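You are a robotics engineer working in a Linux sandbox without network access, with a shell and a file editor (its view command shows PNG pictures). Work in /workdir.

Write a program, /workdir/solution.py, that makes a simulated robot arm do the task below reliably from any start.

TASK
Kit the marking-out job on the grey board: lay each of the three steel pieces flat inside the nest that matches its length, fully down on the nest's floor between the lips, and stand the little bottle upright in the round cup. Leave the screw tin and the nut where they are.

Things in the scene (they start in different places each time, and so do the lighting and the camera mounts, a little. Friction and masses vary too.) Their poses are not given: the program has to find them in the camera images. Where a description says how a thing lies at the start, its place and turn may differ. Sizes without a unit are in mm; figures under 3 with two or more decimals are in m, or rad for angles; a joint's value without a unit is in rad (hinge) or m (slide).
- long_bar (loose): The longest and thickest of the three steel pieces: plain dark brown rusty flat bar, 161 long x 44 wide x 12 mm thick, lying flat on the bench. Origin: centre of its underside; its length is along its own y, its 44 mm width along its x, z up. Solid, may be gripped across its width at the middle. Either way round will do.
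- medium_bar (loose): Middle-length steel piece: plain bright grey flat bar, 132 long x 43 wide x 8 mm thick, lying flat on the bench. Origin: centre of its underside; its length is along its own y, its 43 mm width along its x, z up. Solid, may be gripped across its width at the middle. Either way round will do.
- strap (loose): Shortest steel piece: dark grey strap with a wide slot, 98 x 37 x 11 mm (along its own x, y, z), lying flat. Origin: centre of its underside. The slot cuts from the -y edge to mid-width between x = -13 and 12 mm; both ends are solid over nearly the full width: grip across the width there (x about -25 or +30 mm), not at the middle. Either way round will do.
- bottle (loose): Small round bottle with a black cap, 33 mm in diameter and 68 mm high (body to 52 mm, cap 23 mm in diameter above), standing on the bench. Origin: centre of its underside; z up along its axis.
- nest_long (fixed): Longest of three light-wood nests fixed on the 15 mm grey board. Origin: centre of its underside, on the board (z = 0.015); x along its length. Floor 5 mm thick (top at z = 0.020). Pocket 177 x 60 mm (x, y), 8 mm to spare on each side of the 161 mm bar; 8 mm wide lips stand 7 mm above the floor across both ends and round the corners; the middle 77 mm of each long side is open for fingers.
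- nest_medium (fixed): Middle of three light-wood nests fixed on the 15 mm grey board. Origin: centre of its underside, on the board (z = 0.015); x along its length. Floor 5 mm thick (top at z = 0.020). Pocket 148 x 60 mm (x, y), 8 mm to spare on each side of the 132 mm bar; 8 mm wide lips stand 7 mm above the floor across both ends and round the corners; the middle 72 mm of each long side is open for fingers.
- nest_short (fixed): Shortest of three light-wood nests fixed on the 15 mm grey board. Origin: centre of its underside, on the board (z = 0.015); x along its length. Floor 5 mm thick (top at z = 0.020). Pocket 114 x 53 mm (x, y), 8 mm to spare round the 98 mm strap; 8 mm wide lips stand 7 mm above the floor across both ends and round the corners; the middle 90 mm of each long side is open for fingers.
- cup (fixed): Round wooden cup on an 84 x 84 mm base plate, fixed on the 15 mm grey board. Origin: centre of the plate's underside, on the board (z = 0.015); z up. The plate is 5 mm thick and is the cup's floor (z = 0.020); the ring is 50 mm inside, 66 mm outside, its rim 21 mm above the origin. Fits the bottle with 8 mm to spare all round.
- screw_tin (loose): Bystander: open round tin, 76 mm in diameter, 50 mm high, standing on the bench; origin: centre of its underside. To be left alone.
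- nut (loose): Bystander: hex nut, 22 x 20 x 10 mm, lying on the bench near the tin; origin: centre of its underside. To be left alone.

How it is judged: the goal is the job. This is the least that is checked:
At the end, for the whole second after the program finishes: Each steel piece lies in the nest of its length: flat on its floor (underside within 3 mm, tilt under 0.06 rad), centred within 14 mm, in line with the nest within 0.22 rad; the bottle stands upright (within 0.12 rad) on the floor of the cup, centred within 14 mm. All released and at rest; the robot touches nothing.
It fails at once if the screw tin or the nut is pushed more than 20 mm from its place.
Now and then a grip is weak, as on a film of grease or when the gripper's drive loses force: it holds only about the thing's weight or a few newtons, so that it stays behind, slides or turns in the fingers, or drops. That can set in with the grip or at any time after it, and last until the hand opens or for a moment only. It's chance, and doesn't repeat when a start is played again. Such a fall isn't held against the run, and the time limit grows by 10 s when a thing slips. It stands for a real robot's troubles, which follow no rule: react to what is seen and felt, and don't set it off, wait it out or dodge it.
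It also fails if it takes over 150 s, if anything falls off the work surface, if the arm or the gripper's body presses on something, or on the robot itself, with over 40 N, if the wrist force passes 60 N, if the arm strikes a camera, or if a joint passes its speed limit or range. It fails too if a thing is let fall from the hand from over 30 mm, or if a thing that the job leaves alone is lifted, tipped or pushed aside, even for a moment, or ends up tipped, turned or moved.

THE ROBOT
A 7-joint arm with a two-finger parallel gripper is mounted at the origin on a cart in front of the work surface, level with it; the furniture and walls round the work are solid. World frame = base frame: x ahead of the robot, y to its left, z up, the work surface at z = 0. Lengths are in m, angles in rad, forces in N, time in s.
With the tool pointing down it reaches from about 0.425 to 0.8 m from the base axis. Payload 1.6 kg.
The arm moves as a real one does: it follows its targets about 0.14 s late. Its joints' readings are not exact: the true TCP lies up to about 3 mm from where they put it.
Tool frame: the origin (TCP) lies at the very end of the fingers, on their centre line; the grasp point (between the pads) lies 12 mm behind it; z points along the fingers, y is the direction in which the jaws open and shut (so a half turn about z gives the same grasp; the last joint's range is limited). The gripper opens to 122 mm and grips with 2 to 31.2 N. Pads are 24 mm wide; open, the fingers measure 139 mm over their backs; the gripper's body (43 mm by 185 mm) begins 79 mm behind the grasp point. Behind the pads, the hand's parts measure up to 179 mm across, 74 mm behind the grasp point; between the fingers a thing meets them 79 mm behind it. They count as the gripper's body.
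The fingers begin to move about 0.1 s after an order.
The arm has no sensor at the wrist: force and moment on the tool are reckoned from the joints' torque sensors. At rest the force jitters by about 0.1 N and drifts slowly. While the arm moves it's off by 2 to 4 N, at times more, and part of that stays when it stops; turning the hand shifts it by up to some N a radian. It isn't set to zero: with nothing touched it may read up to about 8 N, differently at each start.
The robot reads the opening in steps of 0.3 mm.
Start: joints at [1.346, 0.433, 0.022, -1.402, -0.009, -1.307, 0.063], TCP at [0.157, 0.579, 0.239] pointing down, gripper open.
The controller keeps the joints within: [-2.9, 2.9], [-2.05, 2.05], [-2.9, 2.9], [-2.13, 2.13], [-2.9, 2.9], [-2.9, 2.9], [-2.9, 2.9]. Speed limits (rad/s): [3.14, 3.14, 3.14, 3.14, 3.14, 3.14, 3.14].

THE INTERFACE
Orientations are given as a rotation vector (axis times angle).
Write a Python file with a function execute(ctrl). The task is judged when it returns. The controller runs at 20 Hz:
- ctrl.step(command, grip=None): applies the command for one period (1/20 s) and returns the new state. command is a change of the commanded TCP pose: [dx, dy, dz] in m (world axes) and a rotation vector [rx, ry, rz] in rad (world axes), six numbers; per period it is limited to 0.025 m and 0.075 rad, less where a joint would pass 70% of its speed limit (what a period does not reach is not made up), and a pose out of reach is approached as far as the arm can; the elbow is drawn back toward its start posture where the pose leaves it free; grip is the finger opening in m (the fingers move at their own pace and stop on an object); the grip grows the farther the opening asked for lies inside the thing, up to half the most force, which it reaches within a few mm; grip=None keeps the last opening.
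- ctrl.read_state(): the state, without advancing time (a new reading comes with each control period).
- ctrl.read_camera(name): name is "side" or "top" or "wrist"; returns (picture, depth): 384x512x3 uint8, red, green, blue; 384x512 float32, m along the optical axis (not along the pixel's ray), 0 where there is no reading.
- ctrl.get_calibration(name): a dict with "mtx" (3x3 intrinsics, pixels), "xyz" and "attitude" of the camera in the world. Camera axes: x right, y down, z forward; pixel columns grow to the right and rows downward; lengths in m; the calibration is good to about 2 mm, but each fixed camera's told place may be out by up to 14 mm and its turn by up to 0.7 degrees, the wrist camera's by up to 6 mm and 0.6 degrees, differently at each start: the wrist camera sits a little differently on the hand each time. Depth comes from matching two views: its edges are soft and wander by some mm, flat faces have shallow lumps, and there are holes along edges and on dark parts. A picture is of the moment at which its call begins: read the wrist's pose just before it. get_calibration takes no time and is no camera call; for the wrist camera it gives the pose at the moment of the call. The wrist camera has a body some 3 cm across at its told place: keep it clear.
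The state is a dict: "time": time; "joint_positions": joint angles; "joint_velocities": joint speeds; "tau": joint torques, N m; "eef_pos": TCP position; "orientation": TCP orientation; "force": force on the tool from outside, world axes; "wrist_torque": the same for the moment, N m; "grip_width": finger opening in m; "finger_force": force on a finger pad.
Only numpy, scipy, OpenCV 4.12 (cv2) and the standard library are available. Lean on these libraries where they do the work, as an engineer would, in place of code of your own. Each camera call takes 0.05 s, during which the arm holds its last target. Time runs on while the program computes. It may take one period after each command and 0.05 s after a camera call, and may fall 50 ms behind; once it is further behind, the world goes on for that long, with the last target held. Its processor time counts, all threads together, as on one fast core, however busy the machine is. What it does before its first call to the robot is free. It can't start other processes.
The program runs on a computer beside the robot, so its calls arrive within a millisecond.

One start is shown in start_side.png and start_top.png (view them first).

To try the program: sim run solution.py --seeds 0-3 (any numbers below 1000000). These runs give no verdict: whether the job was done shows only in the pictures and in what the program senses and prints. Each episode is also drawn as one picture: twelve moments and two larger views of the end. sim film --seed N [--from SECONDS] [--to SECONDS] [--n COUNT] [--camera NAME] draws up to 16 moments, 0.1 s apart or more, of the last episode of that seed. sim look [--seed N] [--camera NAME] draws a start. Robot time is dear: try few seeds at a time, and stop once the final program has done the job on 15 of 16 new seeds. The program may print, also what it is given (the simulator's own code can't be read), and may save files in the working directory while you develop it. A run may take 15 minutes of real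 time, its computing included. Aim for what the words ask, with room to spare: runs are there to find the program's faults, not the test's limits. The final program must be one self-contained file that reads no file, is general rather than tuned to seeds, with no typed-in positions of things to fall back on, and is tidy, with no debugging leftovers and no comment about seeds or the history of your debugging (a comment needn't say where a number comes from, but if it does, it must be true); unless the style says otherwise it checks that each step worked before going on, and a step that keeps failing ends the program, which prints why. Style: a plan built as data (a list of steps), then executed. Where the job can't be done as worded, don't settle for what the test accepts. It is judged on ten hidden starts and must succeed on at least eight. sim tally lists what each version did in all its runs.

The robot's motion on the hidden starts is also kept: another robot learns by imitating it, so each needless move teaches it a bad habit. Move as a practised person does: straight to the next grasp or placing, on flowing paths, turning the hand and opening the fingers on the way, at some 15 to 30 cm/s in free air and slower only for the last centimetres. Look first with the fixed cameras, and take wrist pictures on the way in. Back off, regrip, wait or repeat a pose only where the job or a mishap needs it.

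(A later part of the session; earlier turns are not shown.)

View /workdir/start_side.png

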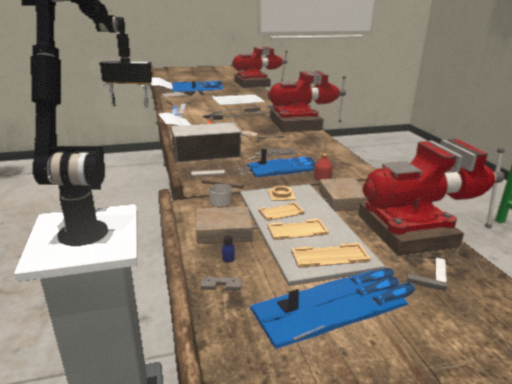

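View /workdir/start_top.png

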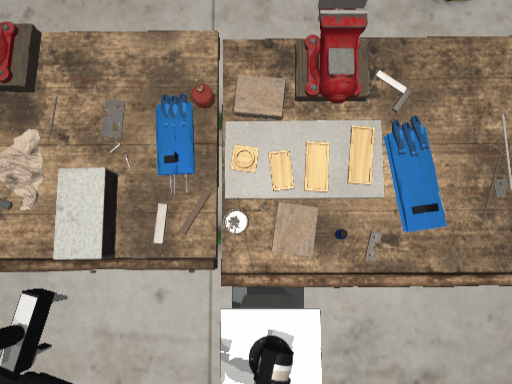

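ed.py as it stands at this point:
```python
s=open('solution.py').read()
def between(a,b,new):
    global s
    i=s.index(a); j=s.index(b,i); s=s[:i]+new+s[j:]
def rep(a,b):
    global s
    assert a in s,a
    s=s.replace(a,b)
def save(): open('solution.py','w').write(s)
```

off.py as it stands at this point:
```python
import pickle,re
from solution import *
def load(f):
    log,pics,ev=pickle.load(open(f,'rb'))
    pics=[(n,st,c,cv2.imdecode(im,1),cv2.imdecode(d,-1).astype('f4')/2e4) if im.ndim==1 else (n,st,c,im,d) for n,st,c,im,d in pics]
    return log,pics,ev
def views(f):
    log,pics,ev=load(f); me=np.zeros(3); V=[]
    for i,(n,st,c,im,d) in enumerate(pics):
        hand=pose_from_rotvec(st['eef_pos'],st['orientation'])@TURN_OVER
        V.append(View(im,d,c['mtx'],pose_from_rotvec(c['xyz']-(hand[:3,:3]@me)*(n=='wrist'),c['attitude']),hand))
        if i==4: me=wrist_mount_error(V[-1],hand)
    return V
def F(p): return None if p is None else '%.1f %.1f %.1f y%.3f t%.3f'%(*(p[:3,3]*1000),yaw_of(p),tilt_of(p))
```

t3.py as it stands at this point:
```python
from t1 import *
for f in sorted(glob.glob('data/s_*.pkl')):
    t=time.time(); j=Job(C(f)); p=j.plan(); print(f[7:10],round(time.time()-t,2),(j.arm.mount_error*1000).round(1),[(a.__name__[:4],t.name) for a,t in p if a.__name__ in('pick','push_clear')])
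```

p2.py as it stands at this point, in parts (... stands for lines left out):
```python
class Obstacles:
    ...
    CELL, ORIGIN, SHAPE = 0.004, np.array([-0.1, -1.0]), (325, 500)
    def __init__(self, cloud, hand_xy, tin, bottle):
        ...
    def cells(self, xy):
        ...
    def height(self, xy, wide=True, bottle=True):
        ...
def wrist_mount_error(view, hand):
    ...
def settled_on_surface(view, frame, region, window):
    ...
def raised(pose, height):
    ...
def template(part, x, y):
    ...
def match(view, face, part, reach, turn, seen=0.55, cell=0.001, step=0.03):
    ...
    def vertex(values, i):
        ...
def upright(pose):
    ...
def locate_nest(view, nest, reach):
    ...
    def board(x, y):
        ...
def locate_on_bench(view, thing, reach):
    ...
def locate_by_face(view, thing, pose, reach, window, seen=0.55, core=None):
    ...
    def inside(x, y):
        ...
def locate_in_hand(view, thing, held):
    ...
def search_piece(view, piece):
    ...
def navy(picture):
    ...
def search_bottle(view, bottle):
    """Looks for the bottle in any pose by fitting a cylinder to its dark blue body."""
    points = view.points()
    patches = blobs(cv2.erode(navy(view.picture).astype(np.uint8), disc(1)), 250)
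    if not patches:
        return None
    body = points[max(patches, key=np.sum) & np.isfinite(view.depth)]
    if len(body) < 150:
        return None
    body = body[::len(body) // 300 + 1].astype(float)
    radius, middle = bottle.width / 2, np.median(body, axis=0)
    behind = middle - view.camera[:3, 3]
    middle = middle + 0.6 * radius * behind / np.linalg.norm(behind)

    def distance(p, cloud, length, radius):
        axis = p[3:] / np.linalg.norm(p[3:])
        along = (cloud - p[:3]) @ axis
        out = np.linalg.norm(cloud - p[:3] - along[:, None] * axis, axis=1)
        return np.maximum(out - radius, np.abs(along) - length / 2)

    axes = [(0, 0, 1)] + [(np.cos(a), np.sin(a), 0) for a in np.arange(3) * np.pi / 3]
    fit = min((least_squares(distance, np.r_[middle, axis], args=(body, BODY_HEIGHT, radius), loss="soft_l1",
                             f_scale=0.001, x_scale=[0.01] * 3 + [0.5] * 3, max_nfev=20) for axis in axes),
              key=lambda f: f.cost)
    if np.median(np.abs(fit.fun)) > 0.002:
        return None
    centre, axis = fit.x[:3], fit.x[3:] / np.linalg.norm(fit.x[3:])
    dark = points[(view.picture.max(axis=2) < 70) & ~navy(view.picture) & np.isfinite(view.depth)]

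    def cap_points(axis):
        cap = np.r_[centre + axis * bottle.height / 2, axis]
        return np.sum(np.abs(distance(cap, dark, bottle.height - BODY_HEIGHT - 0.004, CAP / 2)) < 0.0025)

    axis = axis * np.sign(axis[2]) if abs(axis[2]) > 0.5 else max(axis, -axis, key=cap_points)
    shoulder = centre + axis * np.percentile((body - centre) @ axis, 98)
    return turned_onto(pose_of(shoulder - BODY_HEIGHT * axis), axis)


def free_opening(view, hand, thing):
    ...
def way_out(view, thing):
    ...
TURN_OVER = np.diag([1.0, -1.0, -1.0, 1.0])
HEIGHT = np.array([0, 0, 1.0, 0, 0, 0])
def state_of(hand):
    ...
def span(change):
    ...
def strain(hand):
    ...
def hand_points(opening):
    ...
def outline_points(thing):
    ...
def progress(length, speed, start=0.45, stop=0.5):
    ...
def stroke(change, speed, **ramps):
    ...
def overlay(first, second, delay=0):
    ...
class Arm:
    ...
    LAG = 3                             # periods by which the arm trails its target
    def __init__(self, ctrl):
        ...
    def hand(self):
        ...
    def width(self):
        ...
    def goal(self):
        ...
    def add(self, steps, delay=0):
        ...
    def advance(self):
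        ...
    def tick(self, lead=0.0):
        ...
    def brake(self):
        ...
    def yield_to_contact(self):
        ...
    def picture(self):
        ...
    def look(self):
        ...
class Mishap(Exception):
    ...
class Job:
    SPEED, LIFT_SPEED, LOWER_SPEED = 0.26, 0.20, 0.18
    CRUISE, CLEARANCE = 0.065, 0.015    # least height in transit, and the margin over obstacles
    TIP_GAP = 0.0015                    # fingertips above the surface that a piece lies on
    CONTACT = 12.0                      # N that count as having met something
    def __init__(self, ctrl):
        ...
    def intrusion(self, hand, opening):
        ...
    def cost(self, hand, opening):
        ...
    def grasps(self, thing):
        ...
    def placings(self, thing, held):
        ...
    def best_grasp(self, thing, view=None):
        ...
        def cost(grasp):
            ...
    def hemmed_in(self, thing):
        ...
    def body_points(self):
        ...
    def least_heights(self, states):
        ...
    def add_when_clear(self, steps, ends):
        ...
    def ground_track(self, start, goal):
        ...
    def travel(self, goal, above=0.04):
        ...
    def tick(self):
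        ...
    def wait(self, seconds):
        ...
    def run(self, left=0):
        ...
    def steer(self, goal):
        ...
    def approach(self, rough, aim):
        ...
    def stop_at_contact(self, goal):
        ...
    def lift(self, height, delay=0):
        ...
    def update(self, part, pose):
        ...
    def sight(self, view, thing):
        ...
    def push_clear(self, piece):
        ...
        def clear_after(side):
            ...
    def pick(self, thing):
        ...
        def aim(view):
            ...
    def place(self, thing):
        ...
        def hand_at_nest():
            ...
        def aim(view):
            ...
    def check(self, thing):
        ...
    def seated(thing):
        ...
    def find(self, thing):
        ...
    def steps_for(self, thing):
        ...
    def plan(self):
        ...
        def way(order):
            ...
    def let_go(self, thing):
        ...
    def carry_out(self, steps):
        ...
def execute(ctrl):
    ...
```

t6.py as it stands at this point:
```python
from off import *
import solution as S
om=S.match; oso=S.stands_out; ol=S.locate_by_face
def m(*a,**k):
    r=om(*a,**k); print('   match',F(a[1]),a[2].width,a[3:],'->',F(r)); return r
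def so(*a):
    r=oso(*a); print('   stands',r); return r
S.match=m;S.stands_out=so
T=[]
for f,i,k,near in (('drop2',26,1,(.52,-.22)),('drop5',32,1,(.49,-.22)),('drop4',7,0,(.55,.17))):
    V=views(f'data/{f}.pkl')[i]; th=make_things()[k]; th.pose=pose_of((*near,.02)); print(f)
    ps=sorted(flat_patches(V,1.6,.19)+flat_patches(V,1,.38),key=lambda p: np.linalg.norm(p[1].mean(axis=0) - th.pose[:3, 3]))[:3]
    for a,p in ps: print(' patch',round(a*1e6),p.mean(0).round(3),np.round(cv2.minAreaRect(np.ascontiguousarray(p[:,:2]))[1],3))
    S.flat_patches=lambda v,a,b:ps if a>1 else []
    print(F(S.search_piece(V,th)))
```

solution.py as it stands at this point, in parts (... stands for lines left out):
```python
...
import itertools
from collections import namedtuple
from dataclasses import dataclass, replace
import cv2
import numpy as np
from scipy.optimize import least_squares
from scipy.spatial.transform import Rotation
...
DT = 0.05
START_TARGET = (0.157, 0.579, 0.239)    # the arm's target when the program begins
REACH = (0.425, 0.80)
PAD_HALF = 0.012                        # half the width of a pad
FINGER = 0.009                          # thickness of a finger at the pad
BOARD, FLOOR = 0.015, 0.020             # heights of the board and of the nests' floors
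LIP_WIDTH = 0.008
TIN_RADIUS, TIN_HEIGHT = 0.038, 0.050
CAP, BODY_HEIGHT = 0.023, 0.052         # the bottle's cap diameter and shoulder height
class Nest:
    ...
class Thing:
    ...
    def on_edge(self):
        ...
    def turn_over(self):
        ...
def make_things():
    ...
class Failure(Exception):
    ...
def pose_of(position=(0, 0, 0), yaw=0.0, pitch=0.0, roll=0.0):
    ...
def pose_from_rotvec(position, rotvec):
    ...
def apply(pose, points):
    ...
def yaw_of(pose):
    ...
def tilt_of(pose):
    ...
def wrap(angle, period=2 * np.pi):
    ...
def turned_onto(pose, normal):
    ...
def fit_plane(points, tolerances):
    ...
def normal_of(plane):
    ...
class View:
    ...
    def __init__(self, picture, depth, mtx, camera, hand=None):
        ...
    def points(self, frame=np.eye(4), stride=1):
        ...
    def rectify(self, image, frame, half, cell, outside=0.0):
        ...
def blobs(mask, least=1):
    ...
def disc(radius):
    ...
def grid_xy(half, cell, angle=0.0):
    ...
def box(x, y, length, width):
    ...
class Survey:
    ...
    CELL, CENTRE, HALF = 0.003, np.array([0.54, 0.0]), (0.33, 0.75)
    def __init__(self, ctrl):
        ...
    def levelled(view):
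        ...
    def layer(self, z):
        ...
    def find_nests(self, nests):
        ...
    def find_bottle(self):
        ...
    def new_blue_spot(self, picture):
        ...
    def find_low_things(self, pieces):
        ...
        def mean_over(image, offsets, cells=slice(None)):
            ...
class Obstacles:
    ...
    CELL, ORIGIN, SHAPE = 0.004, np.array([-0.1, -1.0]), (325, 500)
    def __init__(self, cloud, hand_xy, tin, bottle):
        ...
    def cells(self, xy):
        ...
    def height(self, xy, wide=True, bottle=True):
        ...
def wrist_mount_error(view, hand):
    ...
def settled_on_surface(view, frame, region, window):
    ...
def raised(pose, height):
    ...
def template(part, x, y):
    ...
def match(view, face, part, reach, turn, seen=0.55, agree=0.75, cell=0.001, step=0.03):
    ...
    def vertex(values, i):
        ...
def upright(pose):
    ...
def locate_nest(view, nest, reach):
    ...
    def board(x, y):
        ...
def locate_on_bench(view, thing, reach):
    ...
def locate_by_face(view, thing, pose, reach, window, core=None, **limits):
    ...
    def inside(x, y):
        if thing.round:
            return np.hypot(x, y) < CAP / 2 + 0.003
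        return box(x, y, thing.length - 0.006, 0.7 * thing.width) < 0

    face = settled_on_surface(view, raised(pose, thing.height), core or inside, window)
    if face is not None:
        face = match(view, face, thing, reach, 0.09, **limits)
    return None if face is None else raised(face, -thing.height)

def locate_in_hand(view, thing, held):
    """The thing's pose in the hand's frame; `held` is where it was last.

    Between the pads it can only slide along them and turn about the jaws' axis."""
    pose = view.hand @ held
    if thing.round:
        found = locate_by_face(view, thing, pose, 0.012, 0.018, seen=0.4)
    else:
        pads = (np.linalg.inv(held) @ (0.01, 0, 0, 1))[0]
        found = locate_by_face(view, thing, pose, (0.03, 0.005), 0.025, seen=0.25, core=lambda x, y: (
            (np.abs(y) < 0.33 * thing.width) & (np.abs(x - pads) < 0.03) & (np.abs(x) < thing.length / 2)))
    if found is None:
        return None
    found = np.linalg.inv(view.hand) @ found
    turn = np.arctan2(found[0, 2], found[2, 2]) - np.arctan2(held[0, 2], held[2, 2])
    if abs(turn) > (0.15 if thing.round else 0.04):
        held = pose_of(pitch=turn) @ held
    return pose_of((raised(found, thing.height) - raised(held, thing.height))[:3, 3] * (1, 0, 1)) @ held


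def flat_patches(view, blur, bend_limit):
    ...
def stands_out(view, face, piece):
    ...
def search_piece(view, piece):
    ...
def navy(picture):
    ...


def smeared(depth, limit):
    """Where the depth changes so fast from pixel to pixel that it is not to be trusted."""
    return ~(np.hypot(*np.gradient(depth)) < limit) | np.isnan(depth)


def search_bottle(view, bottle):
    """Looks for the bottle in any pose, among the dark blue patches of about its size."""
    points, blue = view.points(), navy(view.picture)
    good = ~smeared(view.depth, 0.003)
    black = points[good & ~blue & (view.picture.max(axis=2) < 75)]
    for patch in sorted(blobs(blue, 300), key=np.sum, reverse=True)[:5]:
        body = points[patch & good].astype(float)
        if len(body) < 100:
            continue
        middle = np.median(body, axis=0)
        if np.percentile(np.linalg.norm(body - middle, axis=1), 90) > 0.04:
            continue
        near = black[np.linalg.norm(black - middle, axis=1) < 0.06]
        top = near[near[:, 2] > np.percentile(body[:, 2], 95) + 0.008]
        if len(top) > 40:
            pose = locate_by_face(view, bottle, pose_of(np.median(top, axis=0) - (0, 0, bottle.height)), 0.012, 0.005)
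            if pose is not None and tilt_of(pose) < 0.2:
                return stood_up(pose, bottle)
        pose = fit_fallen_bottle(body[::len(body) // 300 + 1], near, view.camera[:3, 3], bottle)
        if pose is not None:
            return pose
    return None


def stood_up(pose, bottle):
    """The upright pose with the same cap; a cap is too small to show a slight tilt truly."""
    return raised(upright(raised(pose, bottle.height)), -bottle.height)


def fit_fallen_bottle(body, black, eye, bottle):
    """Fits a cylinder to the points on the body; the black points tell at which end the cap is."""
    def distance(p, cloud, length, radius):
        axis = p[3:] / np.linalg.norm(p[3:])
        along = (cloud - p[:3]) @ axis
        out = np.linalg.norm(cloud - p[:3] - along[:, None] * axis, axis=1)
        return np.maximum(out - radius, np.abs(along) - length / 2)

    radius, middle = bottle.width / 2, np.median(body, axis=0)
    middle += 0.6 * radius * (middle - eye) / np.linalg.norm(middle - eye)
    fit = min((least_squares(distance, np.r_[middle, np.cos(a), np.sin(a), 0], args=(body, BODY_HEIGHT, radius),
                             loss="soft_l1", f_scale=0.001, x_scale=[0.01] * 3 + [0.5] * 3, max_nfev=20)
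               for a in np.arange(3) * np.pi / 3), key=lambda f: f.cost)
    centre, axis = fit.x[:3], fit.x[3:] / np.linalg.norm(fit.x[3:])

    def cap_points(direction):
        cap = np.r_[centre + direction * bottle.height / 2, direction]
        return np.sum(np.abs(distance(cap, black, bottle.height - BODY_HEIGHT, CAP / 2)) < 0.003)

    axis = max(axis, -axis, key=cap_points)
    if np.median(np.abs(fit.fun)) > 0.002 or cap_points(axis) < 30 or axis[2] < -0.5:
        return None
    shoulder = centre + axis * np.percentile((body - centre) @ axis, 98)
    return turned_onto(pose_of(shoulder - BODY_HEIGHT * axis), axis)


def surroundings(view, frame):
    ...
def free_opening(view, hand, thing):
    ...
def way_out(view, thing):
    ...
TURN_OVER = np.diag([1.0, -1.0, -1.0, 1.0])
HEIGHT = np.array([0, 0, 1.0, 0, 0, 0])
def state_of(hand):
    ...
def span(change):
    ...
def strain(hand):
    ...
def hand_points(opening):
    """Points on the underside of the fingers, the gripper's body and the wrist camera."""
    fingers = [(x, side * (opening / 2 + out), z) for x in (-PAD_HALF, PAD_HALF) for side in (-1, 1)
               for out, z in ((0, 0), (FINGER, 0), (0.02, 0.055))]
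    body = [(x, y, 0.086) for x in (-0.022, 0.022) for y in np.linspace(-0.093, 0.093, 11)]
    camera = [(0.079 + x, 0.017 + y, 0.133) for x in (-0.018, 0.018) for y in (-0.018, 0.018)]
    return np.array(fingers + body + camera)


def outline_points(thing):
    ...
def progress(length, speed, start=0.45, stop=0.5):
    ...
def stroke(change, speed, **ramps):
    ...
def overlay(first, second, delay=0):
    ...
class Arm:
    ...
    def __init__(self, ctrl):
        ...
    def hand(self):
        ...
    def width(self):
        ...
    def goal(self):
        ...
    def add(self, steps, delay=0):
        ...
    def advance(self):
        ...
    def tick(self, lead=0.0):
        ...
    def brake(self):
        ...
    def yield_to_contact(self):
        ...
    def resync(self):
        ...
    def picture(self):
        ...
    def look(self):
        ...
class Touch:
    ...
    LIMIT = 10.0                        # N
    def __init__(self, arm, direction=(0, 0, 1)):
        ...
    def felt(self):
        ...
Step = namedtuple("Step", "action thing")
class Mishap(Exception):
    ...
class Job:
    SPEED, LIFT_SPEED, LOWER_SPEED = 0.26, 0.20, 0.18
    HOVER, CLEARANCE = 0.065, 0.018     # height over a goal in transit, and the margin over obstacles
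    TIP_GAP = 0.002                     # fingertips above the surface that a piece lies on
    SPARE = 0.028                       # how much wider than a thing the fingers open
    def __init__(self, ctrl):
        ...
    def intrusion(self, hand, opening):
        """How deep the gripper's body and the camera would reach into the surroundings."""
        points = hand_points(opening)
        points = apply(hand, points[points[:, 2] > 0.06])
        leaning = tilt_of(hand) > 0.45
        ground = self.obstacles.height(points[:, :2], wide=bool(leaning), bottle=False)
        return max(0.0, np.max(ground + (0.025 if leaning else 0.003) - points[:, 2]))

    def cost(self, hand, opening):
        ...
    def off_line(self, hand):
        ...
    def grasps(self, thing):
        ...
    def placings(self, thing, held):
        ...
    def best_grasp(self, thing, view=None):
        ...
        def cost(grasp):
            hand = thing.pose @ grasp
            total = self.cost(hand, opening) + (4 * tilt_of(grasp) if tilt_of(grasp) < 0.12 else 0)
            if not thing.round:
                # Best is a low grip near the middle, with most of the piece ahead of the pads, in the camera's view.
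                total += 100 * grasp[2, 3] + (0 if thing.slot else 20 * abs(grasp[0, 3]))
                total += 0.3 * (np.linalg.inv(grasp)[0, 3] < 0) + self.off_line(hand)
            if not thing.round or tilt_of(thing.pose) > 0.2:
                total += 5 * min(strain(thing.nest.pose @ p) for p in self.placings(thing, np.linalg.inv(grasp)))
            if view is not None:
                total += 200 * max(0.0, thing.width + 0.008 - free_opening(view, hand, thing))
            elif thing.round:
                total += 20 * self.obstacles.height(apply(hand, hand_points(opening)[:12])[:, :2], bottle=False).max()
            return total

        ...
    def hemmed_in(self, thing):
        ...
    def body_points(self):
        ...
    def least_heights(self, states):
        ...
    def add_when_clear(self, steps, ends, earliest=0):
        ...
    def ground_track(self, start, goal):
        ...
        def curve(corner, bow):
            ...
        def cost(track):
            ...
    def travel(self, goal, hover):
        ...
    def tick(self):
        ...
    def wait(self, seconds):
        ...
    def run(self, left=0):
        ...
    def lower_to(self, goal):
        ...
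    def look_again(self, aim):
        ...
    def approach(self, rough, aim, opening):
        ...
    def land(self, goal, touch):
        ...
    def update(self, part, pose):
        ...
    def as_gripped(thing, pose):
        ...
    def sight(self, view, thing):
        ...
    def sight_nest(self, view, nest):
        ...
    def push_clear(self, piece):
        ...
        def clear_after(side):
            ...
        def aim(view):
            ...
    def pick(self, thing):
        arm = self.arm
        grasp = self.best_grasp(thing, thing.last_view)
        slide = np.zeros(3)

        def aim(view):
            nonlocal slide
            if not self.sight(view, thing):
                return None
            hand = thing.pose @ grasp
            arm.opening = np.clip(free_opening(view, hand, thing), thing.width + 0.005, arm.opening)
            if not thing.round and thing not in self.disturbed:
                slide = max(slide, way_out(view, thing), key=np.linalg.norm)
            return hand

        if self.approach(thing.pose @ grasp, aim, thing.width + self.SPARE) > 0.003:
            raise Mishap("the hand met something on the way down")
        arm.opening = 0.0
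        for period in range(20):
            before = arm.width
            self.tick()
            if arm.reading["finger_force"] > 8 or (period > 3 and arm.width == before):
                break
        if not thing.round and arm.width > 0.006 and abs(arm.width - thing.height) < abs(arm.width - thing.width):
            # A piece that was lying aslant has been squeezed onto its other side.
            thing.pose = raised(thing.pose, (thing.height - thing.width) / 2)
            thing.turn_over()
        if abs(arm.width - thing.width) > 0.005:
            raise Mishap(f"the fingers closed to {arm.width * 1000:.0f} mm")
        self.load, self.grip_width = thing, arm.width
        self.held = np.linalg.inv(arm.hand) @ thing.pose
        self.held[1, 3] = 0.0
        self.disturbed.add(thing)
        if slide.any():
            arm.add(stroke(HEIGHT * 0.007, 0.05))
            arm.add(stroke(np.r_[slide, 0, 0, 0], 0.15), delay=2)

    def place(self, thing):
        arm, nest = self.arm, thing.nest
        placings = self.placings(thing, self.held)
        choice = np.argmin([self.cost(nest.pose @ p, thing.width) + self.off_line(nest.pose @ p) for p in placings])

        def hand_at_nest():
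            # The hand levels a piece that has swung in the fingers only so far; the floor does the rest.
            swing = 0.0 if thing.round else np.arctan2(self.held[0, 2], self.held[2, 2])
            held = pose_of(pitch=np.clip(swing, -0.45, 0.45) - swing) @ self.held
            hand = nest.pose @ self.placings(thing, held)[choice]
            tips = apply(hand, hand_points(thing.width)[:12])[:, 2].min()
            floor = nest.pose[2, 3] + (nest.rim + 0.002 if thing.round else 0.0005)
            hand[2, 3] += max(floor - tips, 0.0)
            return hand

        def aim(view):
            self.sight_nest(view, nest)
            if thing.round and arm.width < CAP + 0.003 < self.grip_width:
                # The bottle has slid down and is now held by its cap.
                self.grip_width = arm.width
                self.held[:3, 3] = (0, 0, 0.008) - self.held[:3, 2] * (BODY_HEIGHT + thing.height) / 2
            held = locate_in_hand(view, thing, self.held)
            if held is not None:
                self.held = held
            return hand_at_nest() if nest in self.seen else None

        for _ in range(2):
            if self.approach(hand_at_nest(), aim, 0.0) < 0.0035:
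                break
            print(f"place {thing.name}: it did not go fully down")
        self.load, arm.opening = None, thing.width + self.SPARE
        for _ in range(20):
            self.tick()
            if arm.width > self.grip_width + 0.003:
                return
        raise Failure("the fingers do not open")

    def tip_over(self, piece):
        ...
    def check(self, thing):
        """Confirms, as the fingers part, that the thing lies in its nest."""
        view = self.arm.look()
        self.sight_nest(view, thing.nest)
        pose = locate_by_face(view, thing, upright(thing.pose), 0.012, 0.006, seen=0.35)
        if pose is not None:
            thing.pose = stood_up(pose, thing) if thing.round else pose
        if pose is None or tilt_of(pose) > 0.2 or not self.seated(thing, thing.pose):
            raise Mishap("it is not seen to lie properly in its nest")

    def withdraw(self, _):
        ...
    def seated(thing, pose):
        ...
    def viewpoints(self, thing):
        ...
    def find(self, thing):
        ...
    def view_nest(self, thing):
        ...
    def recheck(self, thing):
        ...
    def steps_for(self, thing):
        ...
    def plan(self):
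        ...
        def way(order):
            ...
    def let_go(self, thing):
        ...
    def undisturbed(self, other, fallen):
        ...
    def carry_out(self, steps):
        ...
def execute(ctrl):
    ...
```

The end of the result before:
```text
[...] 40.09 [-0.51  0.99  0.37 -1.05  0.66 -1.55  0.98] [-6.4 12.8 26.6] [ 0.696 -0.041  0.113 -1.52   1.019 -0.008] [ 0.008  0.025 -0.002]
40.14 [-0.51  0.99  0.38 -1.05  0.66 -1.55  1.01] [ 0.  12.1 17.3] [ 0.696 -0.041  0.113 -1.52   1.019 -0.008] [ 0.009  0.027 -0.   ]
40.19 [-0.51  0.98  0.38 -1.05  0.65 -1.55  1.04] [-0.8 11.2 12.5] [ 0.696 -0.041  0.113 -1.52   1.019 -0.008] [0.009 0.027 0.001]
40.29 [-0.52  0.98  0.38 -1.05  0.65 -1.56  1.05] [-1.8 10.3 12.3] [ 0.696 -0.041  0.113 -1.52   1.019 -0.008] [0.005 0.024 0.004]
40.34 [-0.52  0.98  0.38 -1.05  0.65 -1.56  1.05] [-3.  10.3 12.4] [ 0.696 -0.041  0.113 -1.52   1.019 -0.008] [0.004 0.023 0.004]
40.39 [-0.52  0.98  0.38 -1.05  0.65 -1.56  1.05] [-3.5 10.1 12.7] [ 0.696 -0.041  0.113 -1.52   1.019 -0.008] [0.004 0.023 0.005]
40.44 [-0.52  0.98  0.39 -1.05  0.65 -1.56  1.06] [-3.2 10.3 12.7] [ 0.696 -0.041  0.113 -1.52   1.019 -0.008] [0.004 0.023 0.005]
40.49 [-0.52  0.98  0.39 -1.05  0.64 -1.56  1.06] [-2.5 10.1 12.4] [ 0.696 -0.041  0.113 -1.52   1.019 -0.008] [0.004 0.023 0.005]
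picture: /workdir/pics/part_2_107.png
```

```bash
cd /workdir; python3 - <<'E'
from ed import *
rep('''    """Points on the underside of the fingers, the gripper's body and the wrist camera."""''','''    """Points on the fingers (the first twelve), the gripper's body, the camera and the wrist."""''')
rep("    return np.array(fingers + body + camera)","""    wrist = [(radius * np.cos(a), radius * np.sin(a), z) for a in np.arange(8) * np.pi / 4
             for radius, z in ((0.045, 0.16), (0.05, 0.22), (0.08, 0.28), (0.08, 0.34))]
    return np.array(fingers + body + camera + wrist)""")
rep("How deep the gripper's body and the camera would","How deep the hand, fingers aside, would")
rep('''                total += 5 * min(strain(thing.nest.pose @ p) for p in self.placings(thing, np.linalg.inv(grasp)))
''','''                at_nest = [thing.nest.pose @ p for p in self.placings(thing, np.linalg.inv(grasp))]
                total += min(5 * strain(p) + (300 * self.intrusion(p, opening) if thing.round else 0) for p in at_nest)
''')
between("def search_bottle","def stood_up",'''def bottle_points(view):
    """For each dark blue patch of about the bottle's size: its points, and the black points near it."""
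    points, blue = view.points(), navy(view.picture)
    good = ~smeared(view.depth, 0.003)
    black = points[good & ~blue & (view.picture.max(axis=2) < 75)]
    for patch in sorted(blobs(blue, 300), key=np.sum, reverse=True)[:5]:
        body = points[patch & good].astype(float)
        if len(body) >= 100:
            middle = np.median(body, axis=0)
            if np.percentile(np.linalg.norm(body - middle, axis=1), 90) < 0.04:
                yield body[::len(body) // 300 + 1], black[np.linalg.norm(black - middle, axis=1) < 0.06]


def search_bottle(view, bottle):
    """Looks for the bottle in any pose: standing, by its cap, or else fallen, by its body."""
    for body, black in bottle_points(view):
        top = black[black[:, 2] > np.percentile(body[:, 2], 95) + 0.008]
        if len(top) > 40:
            pose = locate_by_face(view, bottle, pose_of(np.median(top, axis=0) - (0, 0, bottle.height)), 0.012, 0.005)
            if pose is not None and tilt_of(pose) < 0.2:
                return stood_up(pose, bottle)
        pose = fit_bottle(view, body, black, bottle, [(np.cos(a), np.sin(a), 0) for a in np.arange(3) * np.pi / 3])
        if pose is not None and pose[2, 2] > -0.5:
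            return pose
    return None


def locate_bottle(view, bottle, pose, window):
    """The bottle near the given pose: by its cap if that faces the camera, or else by its body."""
    sight_line = view.camera[:3, 3] - raised(pose, bottle.height)[:3, 3]
    if sight_line @ pose[:3, 2] > 0.6 * np.linalg.norm(sight_line):
        return locate_by_face(view, bottle, pose, 0.012, window, seen=0.4)
    for body, black in bottle_points(view):
        found = fit_bottle(view, body, black, bottle, [pose[:3, 2]])
        if found is not None and found[:3, 2] @ pose[:3, 2] > 0.5:
            return found
    return None


''')
rep("def fit_fallen_bottle(body, black, eye, bottle):","def fit_bottle(view, body, black, bottle, axes):")
rep("Fits a cylinder to the points on the body; the black points tell at which end the cap is.","Fits a cylinder to the body's points from each trial axis; the black points tell where the cap is.")
rep("    radius, middle = bottle.width / 2, np.median(body, axis=0)\n    middle +=","    radius, middle, eye = bottle.width / 2, np.median(body, axis=0), view.camera[:3, 3]\n    middle +=")
rep("np.r_[middle, np.cos(a), np.sin(a), 0], args","np.r_[middle, axis], args")
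rep("for a in np.arange(3) * np.pi / 3), key=lambda f","for axis in axes), key=lambda f")
rep(" or axis[2] < -0.5:",":")
rep("found = locate_by_face(view, thing, pose, 0.012, 0.018, seen=0.4)","found = locate_bottle(view, thing, pose, 0.018)")
between("        pose = locate_by_face(view, thing, upright(thing.pose), 0.012, 0.006","            raise Mishap(\"it is not seen",'''        if thing.round:
            pose = locate_bottle(view, thing, upright(thing.pose), 0.006)
            pose = pose if pose is None else self.as_gripped(thing, pose)
        else:
            pose = locate_by_face(view, thing, upright(thing.pose), 0.012, 0.006, seen=0.35)
        if pose is not None:
            thing.pose = pose
        if pose is None or not self.seated(thing, pose):
''')
rep('''            if self.approach(hand_at_nest(), aim, 0.0) < 0.0035:
                break
            print(f"place {thing.name}: it did not go fully down")
''','''            short = self.approach(hand_at_nest(), aim, 0.0)
            if short < 0.0035:
                break
            print(f"place {thing.name}: it did not go fully down")
        if thing.round and short > nest.rim + 0.006:
            raise Failure(f"the {thing.name} cannot be lowered far enough to let go of it")
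''')
rep('''        grasp = self.best_grasp(thing, thing.last_view)
''','''        grasp = self.best_grasp(thing, thing.last_view)
        if thing.last_view is not None:
            hand, tin = thing.pose @ grasp, self.obstacles.tin + self.obstacles.shift
            by_tin = np.linalg.norm(hand[:2, 3] - tin) < TIN_RADIUS + thing.width
            if by_tin and free_opening(thing.last_view, hand, thing) < thing.width - 0.004:
                raise Failure(f"the {thing.name} lies against the screw tin, with no room for a finger")
''')
save()
E
python3 - <<'E'
from off import *
import time
b=make_things()[3]
for f,ii,h in (('bot107',(34,35),(29,-9.8,1.019)),('bot111',(22,23,24),(25,-19.3,.713)),('bot111',(36,37,38),(26,-18.3,.835)),('bot16',(34,35,36),(32.7,-10.5,1.033)),('drop5',(16,17,18),(32.8,-10.3,1.03)),('drop0',(12,13,14),(-29.3,-8.8,-1.018))):
    V=views(f'data/{f}.pkl'); held=pose_of((h[0]/1e3,0,h[1]/1e3),0,-h[2])
    for i in ii:
        t=time.time(); print(f,i,h,F(locate_in_hand(V[i],b,held)),round(time.time()-t,3))
E
python3 t3.py | awk '{print $1,$2, ($0~/push/)}' | tr '\n' ';'
```

```text
bot107 34 (29, -9.8, 1.019) 30.5 0.0 -11.4 y0.000 t1.019 0.031
bot107 35 (29, -9.8, 1.019) 30.6 0.0 -11.3 y0.000 t1.019 0.027
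bot111 22 (25, -19.3, 0.713) 24.5 0.0 -20.0 y0.000 t0.713 0.027
bot111 23 (25, -19.3, 0.713) 23.9 0.0 -19.5 y0.000 t0.713 0.032
bot111 24 (25, -19.3, 0.713) 11.7 0.0 -22.9 y0.000 t1.072 0.03
bot111 36 (26, -18.3, 0.835) 25.3 0.0 -18.4 y0.000 t0.835 0.034
bot111 37 (26, -18.3, 0.835) 25.3 0.0 -18.4 y0.000 t0.835 0.027
bot111 38 (26, -18.3, 0.835) 24.4 0.0 -23.8 y0.000 t0.835 0.027
bot16 34 (32.7, -10.5, 1.033) None 0.021
bot16 35 (32.7, -10.5, 1.033) None 0.011
bot16 36 (32.7, -10.5, 1.033) 38.3 0.0 -15.9 y0.000 t1.033 0.025
drop5 16 (32.8, -10.3, 1.03) 33.4 0.0 -12.0 y0.000 t1.030 0.021
drop5 17 (32.8, -10.3, 1.03) 33.1 0.0 -12.3 y0.000 t1.030 0.019
drop5 18 (32.8, -10.3, 1.03) 33.1 0.0 -13.9 y0.000 t1.030 0.019
drop0 12 (-29.3, -8.8, -1.018) -29.0 0.0 -5.5 y0.000 t1.018 0.008
drop0 13 (-29.3, -8.8, -1.018) -29.1 0.0 -5.4 y0.000 t1.018 0.006
drop0 14 (-29.3, -8.8, -1.018) -30.7 0.0 -7.2 y0.000 t1.018 0.006
000 0.23 0;001 0.33 0;002 0.22 0;003 0.22 1;004 0.35 0;005 0.21 0;006 0.17 0;007 0.22 0;008 0.27 0;009 0.3 0;010 0.22 0;011 0.23 0;012 0.23 1;013 0.21 0;014 0.23 0;015 0.24 1;016 0.3 0;017 0.38 0;018 0.3 0;019 0.26 0;020 0.47 0;021 0.36 0;022 0.29 0;023 0.26 0;
```

```bash
cd /workdir && awk 'length>120' solution.py | wc -l; wc -l solution.py; sed -n 1,520p solution.py
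```

```bash
cd /workdir && sed -n 521,960p solution.py
```

```bash
cd /workdir && sed -n 961,1400p solution.py
```

```text
0
1412 solution.py
"""Kit the marking-out job: three steel pieces into their nests, the bottle into its cup.

The top camera surveys the bench once.  From that a plan is built as a list of pick, place
and check steps.  Each step is one flowing move, corrected on the way in by wrist pictures,
and checks its own result.  After a slip or another mishap the thing is searched for and
new steps for it are put at the head of the list.
"""
import itertools
from collections import namedtuple
from dataclasses import dataclass, replace

import cv2
import numpy as np
from scipy.optimize import least_squares
from scipy.spatial.transform import Rotation

cv2.setNumThreads(1)

# ---------------------------------------------------------------- the robot and the job

DT = 0.05
START_TARGET = (0.157, 0.579, 0.239)    # the arm's target when the program begins
REACH = (0.425, 0.80)
PAD_HALF = 0.012                        # half the width of a pad
FINGER = 0.009                          # thickness of a finger at the pad
BOARD, FLOOR = 0.015, 0.020             # heights of the board and of the nests' floors
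LIP_WIDTH = 0.008
TIN_RADIUS, TIN_HEIGHT = 0.038, 0.050
CAP, BODY_HEIGHT = 0.023, 0.052         # the bottle's cap diameter and shoulder height


@dataclass(eq=False)
class Nest:
    name: str
    length: float                       # of the pocket
    width: float
    gap: float = 0.0                    # open middle of the long sides; 0 for the round cup
    rim: float = 0.007                  # height of the lips above the floor
    pose: np.ndarray = None             # centre of the floor, x along the length


@dataclass(eq=False)
class Thing:
    name: str
    length: float
    width: float
    height: float
    nest: Nest
    grip_offsets: tuple = (0.0,)        # where along its length it may be gripped
    slot: float = 0.0
    shade: tuple = (0, 0)               # +1 if greyer, +1 if much lighter than the bench, else -1
    round: bool = False
    pose: np.ndarray = None             # centre of the underside, x along the length
    last_view: object = None            # the picture in which it was found after a mishap

    @property
    def on_edge(self):
        return not self.round and self.height > self.width

    def turn_over(self):
        """Lying flat becomes standing on a long edge, and the other way round."""
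        self.width, self.height = self.height, self.width


def make_things():
    # The bars' widths are as measured across their faces; they are less than the listed ones.
    return [
        Thing("long bar", 0.160, 0.021, 0.012, Nest("long nest", 0.177, 0.060, 0.077), shade=(-1, -1)),
        Thing("medium bar", 0.130, 0.031, 0.008, Nest("medium nest", 0.148, 0.060, 0.072), shade=(1, 1)),
        Thing("strap", 0.098, 0.035, 0.011, Nest("short nest", 0.114, 0.053, 0.090),
              grip_offsets=(-0.025, 0.025), slot=0.025, shade=(1, -1)),
        Thing("bottle", 0.033, 0.033, 0.068, Nest("cup", 0.050, 0.050, rim=0.016), round=True),
    ]


class Failure(Exception):
    """The job cannot go on."""


# ---------------------------------------------------------------- poses (4x4 matrices)

def pose_of(position=(0, 0, 0), yaw=0.0, pitch=0.0, roll=0.0):
    pose = np.eye(4)
    pose[:3, :3] = Rotation.from_euler("ZYX", (yaw, pitch, roll)).as_matrix()
    pose[:3, 3] = position
    return pose


def pose_from_rotvec(position, rotvec):
    pose = pose_of(position)
    pose[:3, :3] = Rotation.from_rotvec(rotvec).as_matrix()
    return pose


def apply(pose, points):
    return points @ pose[:3, :3].T + pose[:3, 3]


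def yaw_of(pose):
    return np.arctan2(pose[1, 0], pose[0, 0])


def tilt_of(pose):
    return np.arccos(np.clip(pose[2, 2], -1, 1))


def wrap(angle, period=2 * np.pi):
    return (angle + period / 2) % period - period / 2


def turned_onto(pose, normal):
    """The pose, turned the shortest way so that its z axis is the normal."""
    turned = pose.copy()
    turned[:3, :3] = Rotation.align_vectors([normal], [pose[:3, 2]])[0].as_matrix() @ pose[:3, :3]
    return turned


def fit_plane(points, tolerances):
    """Coefficients of z = a x + b y + c, dropping outliers at each tolerance in turn."""
    design = np.c_[points[:, :2], np.ones(len(points))]
    plane = np.linalg.lstsq(design, points[:, 2], rcond=None)[0]
    for tolerance in tolerances:
        near = np.abs(design @ plane - points[:, 2]) < tolerance
        if near.sum() >= 10:
            plane = np.linalg.lstsq(design[near], points[near, 2], rcond=None)[0]
    return plane


def normal_of(plane):
    normal = np.array([-plane[0], -plane[1], 1.0])
    return normal / np.linalg.norm(normal)


# ---------------------------------------------------------------- pictures

class View:
    """A colour and depth picture with the camera's pose; points without a reading are NaN."""

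    def __init__(self, picture, depth, mtx, camera, hand=None):
        self.picture, self.mtx, self.camera, self.hand = picture, mtx, camera, hand
        self.depth = np.where(depth > 0, depth, np.float32("nan"))
        u = ((np.arange(depth.shape[1]) - mtx[0, 2]) / mtx[0, 0]).astype(np.float32)
        v = ((np.arange(depth.shape[0]) - mtx[1, 2]) / mtx[1, 1]).astype(np.float32)
        self.local = cv2.merge([self.depth * u, self.depth * v[:, None], self.depth])

    def points(self, frame=np.eye(4), stride=1):
        """The point behind each pixel, in the given frame."""
        local = np.ascontiguousarray(self.local[::stride, ::stride])
        return cv2.transform(local, (np.linalg.inv(frame) @ self.camera)[:3])

    def rectify(self, image, frame, half, cell, outside=0.0):
        """The image as it falls on the frame's xy plane: columns along x, rows along y."""
        nx, ny = (int(round(h / cell)) for h in half)
        grid = np.array([[cell, 0, -nx * cell], [0, cell, -ny * cell], [0, 0, 0], [0, 0, 1]])
        homography = self.mtx @ (np.linalg.inv(self.camera) @ frame @ grid)[:3]
        return cv2.warpPerspective(image, homography, (2 * nx + 1, 2 * ny + 1),
                                   flags=cv2.INTER_LINEAR | cv2.WARP_INVERSE_MAP, borderValue=outside)


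def blobs(mask, least=1):
    count, labels, stats, _ = cv2.connectedComponentsWithStats(mask.astype(np.uint8), connectivity=4)
    return [labels == i for i in range(1, count) if stats[i, cv2.CC_STAT_AREA] >= least]


def disc(radius):
    return cv2.getStructuringElement(cv2.MORPH_ELLIPSE, (2 * radius + 1,) * 2)


def grid_xy(half, cell, angle=0.0):
    """Coordinates of a centred grid's cells, in axes turned by the angle."""
    nx, ny = (int(round(h / cell)) for h in half)
    x, y = np.meshgrid(np.arange(-nx, nx + 1, dtype=np.float32) * cell,
                       np.arange(-ny, ny + 1, dtype=np.float32) * cell)
    c, s = float(np.cos(angle)), float(np.sin(angle))
    return c * x + s * y, c * y - s * x


def box(x, y, length, width):
    """Signed distance (negative inside) from a centred rectangle."""
    return np.maximum(np.abs(x) - length / 2, np.abs(y) - width / 2)


# ---------------------------------------------------------------- survey with the top camera

class Survey:
    """Finds everything roughly, in a map of the bench in front of the robot."""

    CELL, CENTRE, HALF = 0.003, np.array([0.54, 0.0]), (0.33, 0.75)

    def __init__(self, ctrl):
        calibration = ctrl.get_calibration("top")
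        pictures, depths = zip(*(ctrl.read_camera("top") for _ in range(4)))
        readings = np.count_nonzero(depths, axis=0).astype(np.float32)
        view = View(np.mean(pictures, axis=0, dtype=np.float32), np.sum(depths, axis=0) / np.maximum(readings, 1),
                    calibration["mtx"], pose_from_rotvec(calibration["xyz"], calibration["attitude"]))
        self.view = self.levelled(view)
        self.cloud = view.points()
        self.z = np.nan_to_num(self.cloud[..., 2])
        x, y = grid_xy(self.HALF, self.CELL)
        self.xy = np.dstack([x, y]) + self.CENTRE
        radius = np.linalg.norm(self.xy, axis=2)
        self.reachable = (radius > REACH[0] - 0.05) & (radius < REACH[1])

    @staticmethod
    def levelled(view):
        """Corrects the camera's tilt and height so that the bench lies at z = 0."""
        points = view.points(stride=3).reshape(-1, 3)
        points = points[(np.abs(points[:, 2]) < 0.04) & (np.hypot(points[:, 0], points[:, 1]) < 1.1)]
        points = points[points[:, 2] < np.percentile(points[:, 2], 90)]
        plane = fit_plane(points, (0.010, 0.007, 0.005, 0.004, 0.004, 0.004))
        normal = normal_of(plane)
        view.camera[:3, :3] = turned_onto(np.eye(4), normal)[:3, :3].T @ view.camera[:3, :3]
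        view.camera[2, 3] = normal @ (view.camera[:3, 3] - (0, 0, plane[2]))
        return view

    def layer(self, z):
        """Maps of height and colour that are true to place for faces at height z."""
        frame = pose_of((*self.CENTRE, z))
        return (self.view.rectify(image, frame, self.HALF, self.CELL) for image in (self.z, self.view.picture))

    def find_nests(self, nests):
        """The nests are the yellow patches on the board, told apart by their lengths."""
        height, colour = self.layer(FLOOR + 0.004)
        height = cv2.GaussianBlur(height, (0, 0), 1.5)
        yellow = (colour[..., 1] - colour[..., 2]) / (colour[..., 1] + colour[..., 2] + 1)
        raised = (height > BOARD - 0.006) & (height < 0.036) & (colour[..., 2] < 1.3 * colour[..., 0])
        board = max(blobs(cv2.morphologyEx(raised.astype(np.uint8), cv2.MORPH_OPEN, disc(6))), key=np.sum)
        board = cv2.morphologyEx(board.astype(np.uint8), cv2.MORPH_CLOSE, disc(8)) > 0
        level = np.clip(yellow * 800 + 50, 0, 255).astype(np.uint8)
        threshold = cv2.threshold(level[board], 0, 1, cv2.THRESH_OTSU)[0]
        wood = cv2.morphologyEx((board & (level > threshold)).astype(np.uint8), cv2.MORPH_OPEN, disc(3))
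        found = []
        for patch in sorted(blobs(wood, 300), key=np.sum)[-len(nests):]:
            centre, (a, b), angle = cv2.minAreaRect(self.xy[patch].astype(np.float32))
            yaw = wrap(np.radians(angle if a > b else angle + 90), np.pi)
            found.append((max(a, b), pose_of((*centre, FLOOR), yaw)))
        if len(found) < len(nests):
            raise Failure("the top camera does not show all the nests")
        for nest, (length, pose) in zip(sorted(nests, key=lambda n: n.length), sorted(found, key=lambda f: f[0])):
            if nest.gap and abs(length - nest.length - 2 * LIP_WIDTH) > 0.02:
                raise Failure(f"nothing on the board has the length of the {nest.name}")
            nest.pose = pose

    def find_bottle(self):
        """The bottle is a small dark peak with bench round it."""
        height, colour = self.layer(0.055)
        found = []
        for patch in blobs((cv2.GaussianBlur(height, (0, 0), 0.8) > 0.040) & self.reachable, 12):
            if patch.sum() * self.CELL ** 2 < 0.0025 and np.percentile(height[patch], 90) < 0.085:
                centre = self.xy[patch].mean(axis=0)
                distance = np.linalg.norm(self.xy - centre, axis=2)
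                if np.median(height[(distance > 0.03) & (distance < 0.045)]) < 0.012:
                    found.append((colour[patch].mean(), tuple(centre)))
        if not found:
            raise Failure("the top camera does not show the bottle")
        _, colour = self.layer(0.030)
        near = np.linalg.norm(self.xy - min(found)[1], axis=2) < 0.032
        outline = near & (colour[..., 2] > 0.9 * colour[..., 0]) & (colour[..., 1] < np.median(colour[near][:, 1]))
        return pose_of((*(self.xy[outline].mean(axis=0) if outline.sum() > 40 else min(found)[1]), 0.0))

    def new_blue_spot(self, picture):
        """Where a later picture shows dark blue that the survey's did not, or None."""
        before = cv2.dilate(navy(self.view.picture).astype(np.uint8), disc(2)) > 0
        spots = blobs(navy(picture) & ~before & (self.z > -0.02) & (self.z < 0.06), 12)
        return np.nanmedian(self.cloud[max(spots, key=np.sum)][:, :2], axis=0) if spots else None

    def find_low_things(self, pieces):
        """Matches the outlines of the tin and the pieces to what stands a little above the bench.

        Sets the pieces' poses and returns the place of the tin."""
        height, colour = self.layer(0.010)
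        height, colour = cv2.GaussianBlur(height, (0, 0), 0.8), colour + 5
        broad = cv2.morphologyEx((height > 0.008).astype(np.uint8), cv2.MORPH_OPEN, disc(18))
        tall = cv2.morphologyEx((height > 0.030).astype(np.uint8), cv2.MORPH_OPEN, disc(1))
        free = cv2.dilate(broad | tall, disc(3)) == 0
        bench = free & self.reachable & (np.abs(height) < 0.004)
        height = np.maximum(height, -0.002) * free
        warmth = np.log(colour[..., 0] / colour[..., 2])
        grey = np.clip(1.5 * (1 - warmth / np.median(warmth[bench])), 0, 1) * free * (height > -0.002)
        solid_grey = cv2.morphologyEx(grey, cv2.MORPH_OPEN, disc(2))
        light = np.clip(np.log(colour[..., 1] / np.median(colour[..., 1][bench])), 0, 0.7)
        raised = self.reachable & free & (cv2.GaussianBlur(height, (0, 0), 2.0) > 0.004)
        rows, cols = 2 * np.argwhere(raised[::2, ::2]).T
        places = self.xy[rows, cols]

        def mean_over(image, offsets, cells=slice(None)):
            dx, dy = np.rint(offsets / self.CELL).astype(int).T
            index = (rows * image.shape[1] + cols)[cells, None] + dy * image.shape[1] + dx
            return image.take(index, mode="clip").mean(axis=-1)

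        samples = np.dstack(grid_xy((0.096, 0.054), 0.006)).reshape(-1, 2)
        distance = np.linalg.norm(samples, axis=1) - TIN_RADIUS
        metal = np.minimum(height / 0.008, 1) + 2 * grey
        tin = places[np.argmax(mean_over(metal, samples[distance < 0])
                               - mean_over(metal, samples[(distance > 0.004) & (distance < 0.014)]))]
        height[np.linalg.norm(self.xy - tin, axis=2) < TIN_RADIUS + 0.006] = 0

        angles = np.radians(np.arange(-90, 90, 5))
        turns = [pose_of(yaw=angle)[:2, :2] for angle in angles]
        candidates = []
        for piece in pieces:
            distance = box(*samples.T, piece.length, piece.width)
            inside = samples[(distance < -0.001) & (np.abs(samples[:, 0]) >= piece.slot / 2)]
            ring = samples[(distance > 0.003) & (distance < 0.012)]
            filled = np.minimum(height / piece.height, 1) + max(piece.shade[0], -0.5) * solid_grey
            filled -= np.clip(height - piece.height - 0.003, 0, 0.008) / 0.008
            scores = np.array([mean_over(filled, inside @ t.T) - mean_over(filled, ring @ t.T) for t in turns])
            peaks = []
            for _ in range(len(pieces) + 2):
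                a, cell = np.unravel_index(scores.argmax(), scores.shape)
                shade = sum(sign * mean_over(image, inside @ turns[a].T, cell)
                            for sign, image in zip(piece.shade, (grey, light)))
                distance = box(*((places - places[cell]) @ turns[a]).T, piece.length, piece.width)
                peaks.append((scores[a, cell] + 0.3 * shade, pose_of((*places[cell], 0), angles[a]), distance < 0))
                scores[:, distance < 0.008] = -1
            candidates.append(peaks)
        apart = [choice for choice in itertools.product(*candidates)
                 if all(np.sum(a[2] & b[2]) < 8 for a, b in itertools.combinations(choice, 2))]
        if not apart:
            raise Failure("the top camera does not show all the steel pieces")
        for piece, (score, pose, _) in zip(pieces, max(apart, key=lambda choice: sum(c[0] for c in choice))):
            if score < 0.25:
                raise Failure(f"the top camera does not show the {piece.name}")
            piece.pose = pose
        return tin


class Obstacles:
    """A height map of all that stands on the bench, for keeping the hand clear of it."""

    CELL, ORIGIN, SHAPE = 0.004, np.array([-0.1, -1.0]), (325, 500)

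    def __init__(self, cloud, hand_xy, tin, bottle):
        points = cloud[np.isfinite(cloud[..., 2])]
        along = np.clip(points[:, :2] @ hand_xy / (hand_xy @ hand_xy), 0, 1.1)
        robot = np.linalg.norm(points[:, :2] - along[:, None] * hand_xy, axis=1) < 0.14
        movable = np.linalg.norm(points[:, :2] - bottle.pose[:2, 3], axis=1) < 0.03
        points = points[~robot & ~movable]
        self.tin, self.bottle, self.shift = tin, bottle, np.zeros(2)
        heights = np.zeros(self.SHAPE, np.float32)
        np.maximum.at(heights, self.cells(points[:, :2]), points[:, 2])
        centre = tuple(int(c) for c in self.cells(tin)[::-1])
        heights = cv2.medianBlur(heights, 3)
        cv2.circle(heights, centre, int(TIN_RADIUS / self.CELL) + 1, TIN_HEIGHT, -1)
        self.maps = {False: cv2.dilate(heights, disc(1)), True: cv2.dilate(heights, disc(3))}

    def cells(self, xy):
        index = np.rint((xy - self.shift - self.ORIGIN) / self.CELL).astype(int)
        return tuple(np.clip(index[..., i], 0, self.SHAPE[i] - 1) for i in range(2))

    def height(self, xy, wide=True, bottle=True):
        height = self.maps[wide][self.cells(xy)]
        if bottle:
            cap = apply(self.bottle.pose, np.array([0, 0, self.bottle.height]))
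            near = np.linalg.norm(xy - cap[:2], axis=-1) < self.bottle.width / 2 + (0.015 if wide else 0.004)
            height = np.maximum(height, near * max(cap[2], self.bottle.width))
        return height


# ---------------------------------------------------------------- close looks with the wrist camera

def wrist_mount_error(view, hand):
    """Where the fingers appear less where they are, in the hand's frame."""
    points = view.points(hand)[view.depth < 0.19]
    pads = points[(points[:, 2] > 0.012) & (points[:, 2] < 0.035)]
    fingers = [pads[side * pads[:, 1] > 0] for side in (-1, 1)]
    if min(map(len, fingers)) < 200:
        raise Failure("the wrist camera does not show the fingers")
    front = np.percentile(pads[:, 0], 93)
    middle = np.mean([np.median(f[f[:, 0] < front - 0.004, 1]) for f in fingers])
    eye = (np.linalg.inv(hand) @ view.camera)[:3, 3]
    on_front = eye[2] + (points[:, 2] - eye[2]) * (front - eye[0]) / (points[:, 0] - eye[0])
    hidden_tip = 0.0034                 # the end of a finger gives no usable depth
    return np.array([front - PAD_HALF, middle, np.percentile(on_front, 0.2) - hidden_tip])


def settled_on_surface(view, frame, region, window):
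    """The frame, moved and tilted onto the flat surface seen within the window above and below it."""
    points = view.points(frame, stride=3)
    points = points[region(points[..., 0], points[..., 1]) & (np.abs(points[..., 2]) < window)]
    if len(points) < 25:
        return None
    level = points[np.abs(points[:, 2] - np.median(points[:, 2])) < 0.0025]
    planes = [fit_plane(p, (0.003, 0.002, 0.0015)) for p in (level, points) if len(p) >= 10]
    plane = max(planes, key=lambda p: np.sum(np.abs(points[:, :2] @ p[:2] + p[2] - points[:, 2]) < 0.0015))
    return frame @ turned_onto(pose_of((0, 0, plane[2])), normal_of(plane))


def raised(pose, height):
    return pose @ pose_of((0, 0, height))


def template(part, x, y):
    """+1 on the top face of a thing or on a nest's lips, -1 on the lower ground close by."""
    if isinstance(part, Nest):
        pocket = box(x, y, part.length, part.width) if part.gap else np.hypot(x, y) - part.width / 2
        distance = np.maximum(np.abs(pocket - LIP_WIDTH / 2) - LIP_WIDTH / 2, part.gap / 2 - np.abs(x))
    else:
        distance = np.hypot(x, y) - CAP / 2 if part.round else box(x, y, part.length, part.width)
    weights = np.clip(-distance / 0.001, -1, 1) * (distance < 0.005)
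    if isinstance(part, Thing) and part.slot:
        weights *= np.abs(x) > part.slot / 2 + 0.002
    return weights.astype(np.float32)


def match(view, face, part, reach, turn, seen=0.55, agree=0.75, cell=0.001, step=0.03):
    """Finds the part's top face in the plane of `face`, within `reach` and `turn` of it.

    `seen` is the share of the outline that must be in view, `agree` the least agreement with it.
    Returns the face's pose, or None."""
    circular = part.length == part.width
    count = 0 if circular else int(np.ceil(turn / step))
    angles = step * np.arange(-count, count + 1)
    border = 0.007 + (LIP_WIDTH if isinstance(part, Nest) else 0)
    a, b = part.length / 2 + border, part.width / 2 + border
    half = [np.max(p * np.abs(np.cos(angles)) + q * np.abs(np.sin(angles))) for p, q in ((a, b), (b, a))]
    height = view.rectify(view.points(face)[..., 2], face, np.add(half, reach), cell, outside=np.nan)
    evidence = np.where(height < 0.004, np.clip((height + 0.0035) / 0.0015, -1, 1), 0).astype(np.float32)

    templates = [template(part, *grid_xy(half, cell, angle)) for angle in angles]
    scores = np.array([cv2.matchTemplate(evidence, t, cv2.TM_CCORR) for t in templates])
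    k, row, col = np.unravel_index(scores.argmax(), scores.shape)
    rows, cols = templates[k].shape
    known = np.sum(np.abs(evidence[row:row + rows, col:col + cols] * templates[k]))
    inner = 0 < row < scores.shape[1] - 1 and 0 < col < scores.shape[2] - 1
    if not inner or known < seen * np.abs(templates[k]).sum() or scores[k, row, col] < agree * known:
        return None

    def vertex(values, i):
        if not 0 < i < len(values) - 1:
            return i
        before, peak, after = values[i - 1:i + 2]
        return i + (after - before) / (2 * (2 * peak - before - after) + 1e-9)

    x = (vertex(scores[k, row], col) - (scores.shape[2] - 1) / 2) * cell
    y = (vertex(scores[k, :, col], row) - (scores.shape[1] - 1) / 2) * cell
    angle = (vertex(scores.max(axis=(1, 2)), k) - count) * step
    return face @ pose_of((x, y, 0), angle)


def upright(pose):
    return turned_onto(pose, (0, 0, 1))


def locate_nest(view, nest, reach):
    """The nest's pose, its height taken from the board round it."""
    def board(x, y):
        return np.abs(box(x, y, nest.length, nest.width) - 0.04) < 0.025

    ground = settled_on_surface(view, raised(nest.pose, BOARD - FLOOR), board, 0.007)
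    if ground is None:
        return None
    face = match(view, raised(ground, FLOOR - BOARD + nest.rim), nest, reach, 0.09, seen=0.4)
    return None if face is None else upright(raised(face, -nest.rim))


def locate_on_bench(view, thing, reach):
    """The pose of a thing that rests on the bench near where it is believed to be."""
    ground = settled_on_surface(view, thing.pose, lambda x, y: np.hypot(x, y) < 0.1, 0.007)
    if ground is None:
        return None
    face = match(view, raised(ground, thing.height), thing, reach, 0.18, step=0.045)
    return None if face is None else upright(raised(face, -thing.height))


def locate_by_face(view, thing, pose, reach, window, core=None, **limits):
    """The pose of a thing, tilt included, from its own top face, whatever it rests on."""
    def inside(x, y):
        if thing.round:
            return np.hypot(x, y) < CAP / 2 + 0.003
        return box(x, y, thing.length - 0.006, 0.7 * thing.width) < 0

    face = settled_on_surface(view, raised(pose, thing.height), core or inside, window)
    if face is not None:
        face = match(view, face, thing, reach, 0.09, **limits)
    return None if face is None else raised(face, -thing.height)


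def locate_in_hand(view, thing, held):
    """The thing's pose in the hand's frame; `held` is where it was last.

    Between the pads it can only slide along them and turn about the jaws' axis."""
    pose = view.hand @ held
    if thing.round:
        found = locate_bottle(view, thing, pose, 0.018)
    else:
        pads = (np.linalg.inv(held) @ (0.01, 0, 0, 1))[0]
        found = locate_by_face(view, thing, pose, (0.03, 0.005), 0.025, seen=0.25, core=lambda x, y: (
            (np.abs(y) < 0.33 * thing.width) & (np.abs(x - pads) < 0.03) & (np.abs(x) < thing.length / 2)))
    if found is None:
        return None
    found = np.linalg.inv(view.hand) @ found
    turn = np.arctan2(found[0, 2], found[2, 2]) - np.arctan2(held[0, 2], held[2, 2])
    if abs(turn) > (0.15 if thing.round else 0.04):
        held = pose_of(pitch=turn) @ held
    return pose_of((raised(found, thing.height) - raised(held, thing.height))[:3, 3] * (1, 0, 1)) @ held


def flat_patches(view, blur, bend_limit):
    """The flat, roughly upward faces within reach, other than blue ones, as (area, points)."""
    points = view.points(stride=2)
    weight = cv2.GaussianBlur(np.isfinite(points[..., 2]).astype(np.float32), (0, 0), blur)
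    points = cv2.GaussianBlur(np.nan_to_num(points), (0, 0), blur) / np.maximum(weight, 1e-6)[..., None]
    normals = np.cross(np.gradient(points, axis=0), np.gradient(points, axis=1))
    area = np.linalg.norm(normals, axis=2) + 1e-12
    normals /= area[..., None]
    bend = np.linalg.norm(cv2.dilate(normals, disc(1)) - cv2.erode(normals, disc(1)), axis=2)
    colour, radius = view.picture[::2, ::2], np.linalg.norm(points[..., :2], axis=2)
    flat = ((bend < bend_limit) & (np.abs(normals[..., 2]) > 0.6) & (points[..., 2] < view.hand[2, 3] - 0.01)
            & (colour[..., 2] < 1.4 * colour[..., 0]) & (radius > REACH[0] - 0.08) & (radius < REACH[1] + 0.05))
    return [(area[patch].sum(), points[patch]) for patch in blobs(flat, 40)]


def stands_out(view, face, piece):
    """Whether the face is filled, ends at all four sides, and has lower ground round most of it."""
    half = (piece.length / 2 + 0.008, piece.width / 2 + 0.008)
    height = view.rectify(view.points(face)[..., 2], face, half, 0.001, outside=np.nan)
    x, y = grid_xy(half, 0.001)
    level, lower = np.abs(height) < 0.0025, height < -0.0025
    distance = box(x, y, piece.length, piece.width)
```

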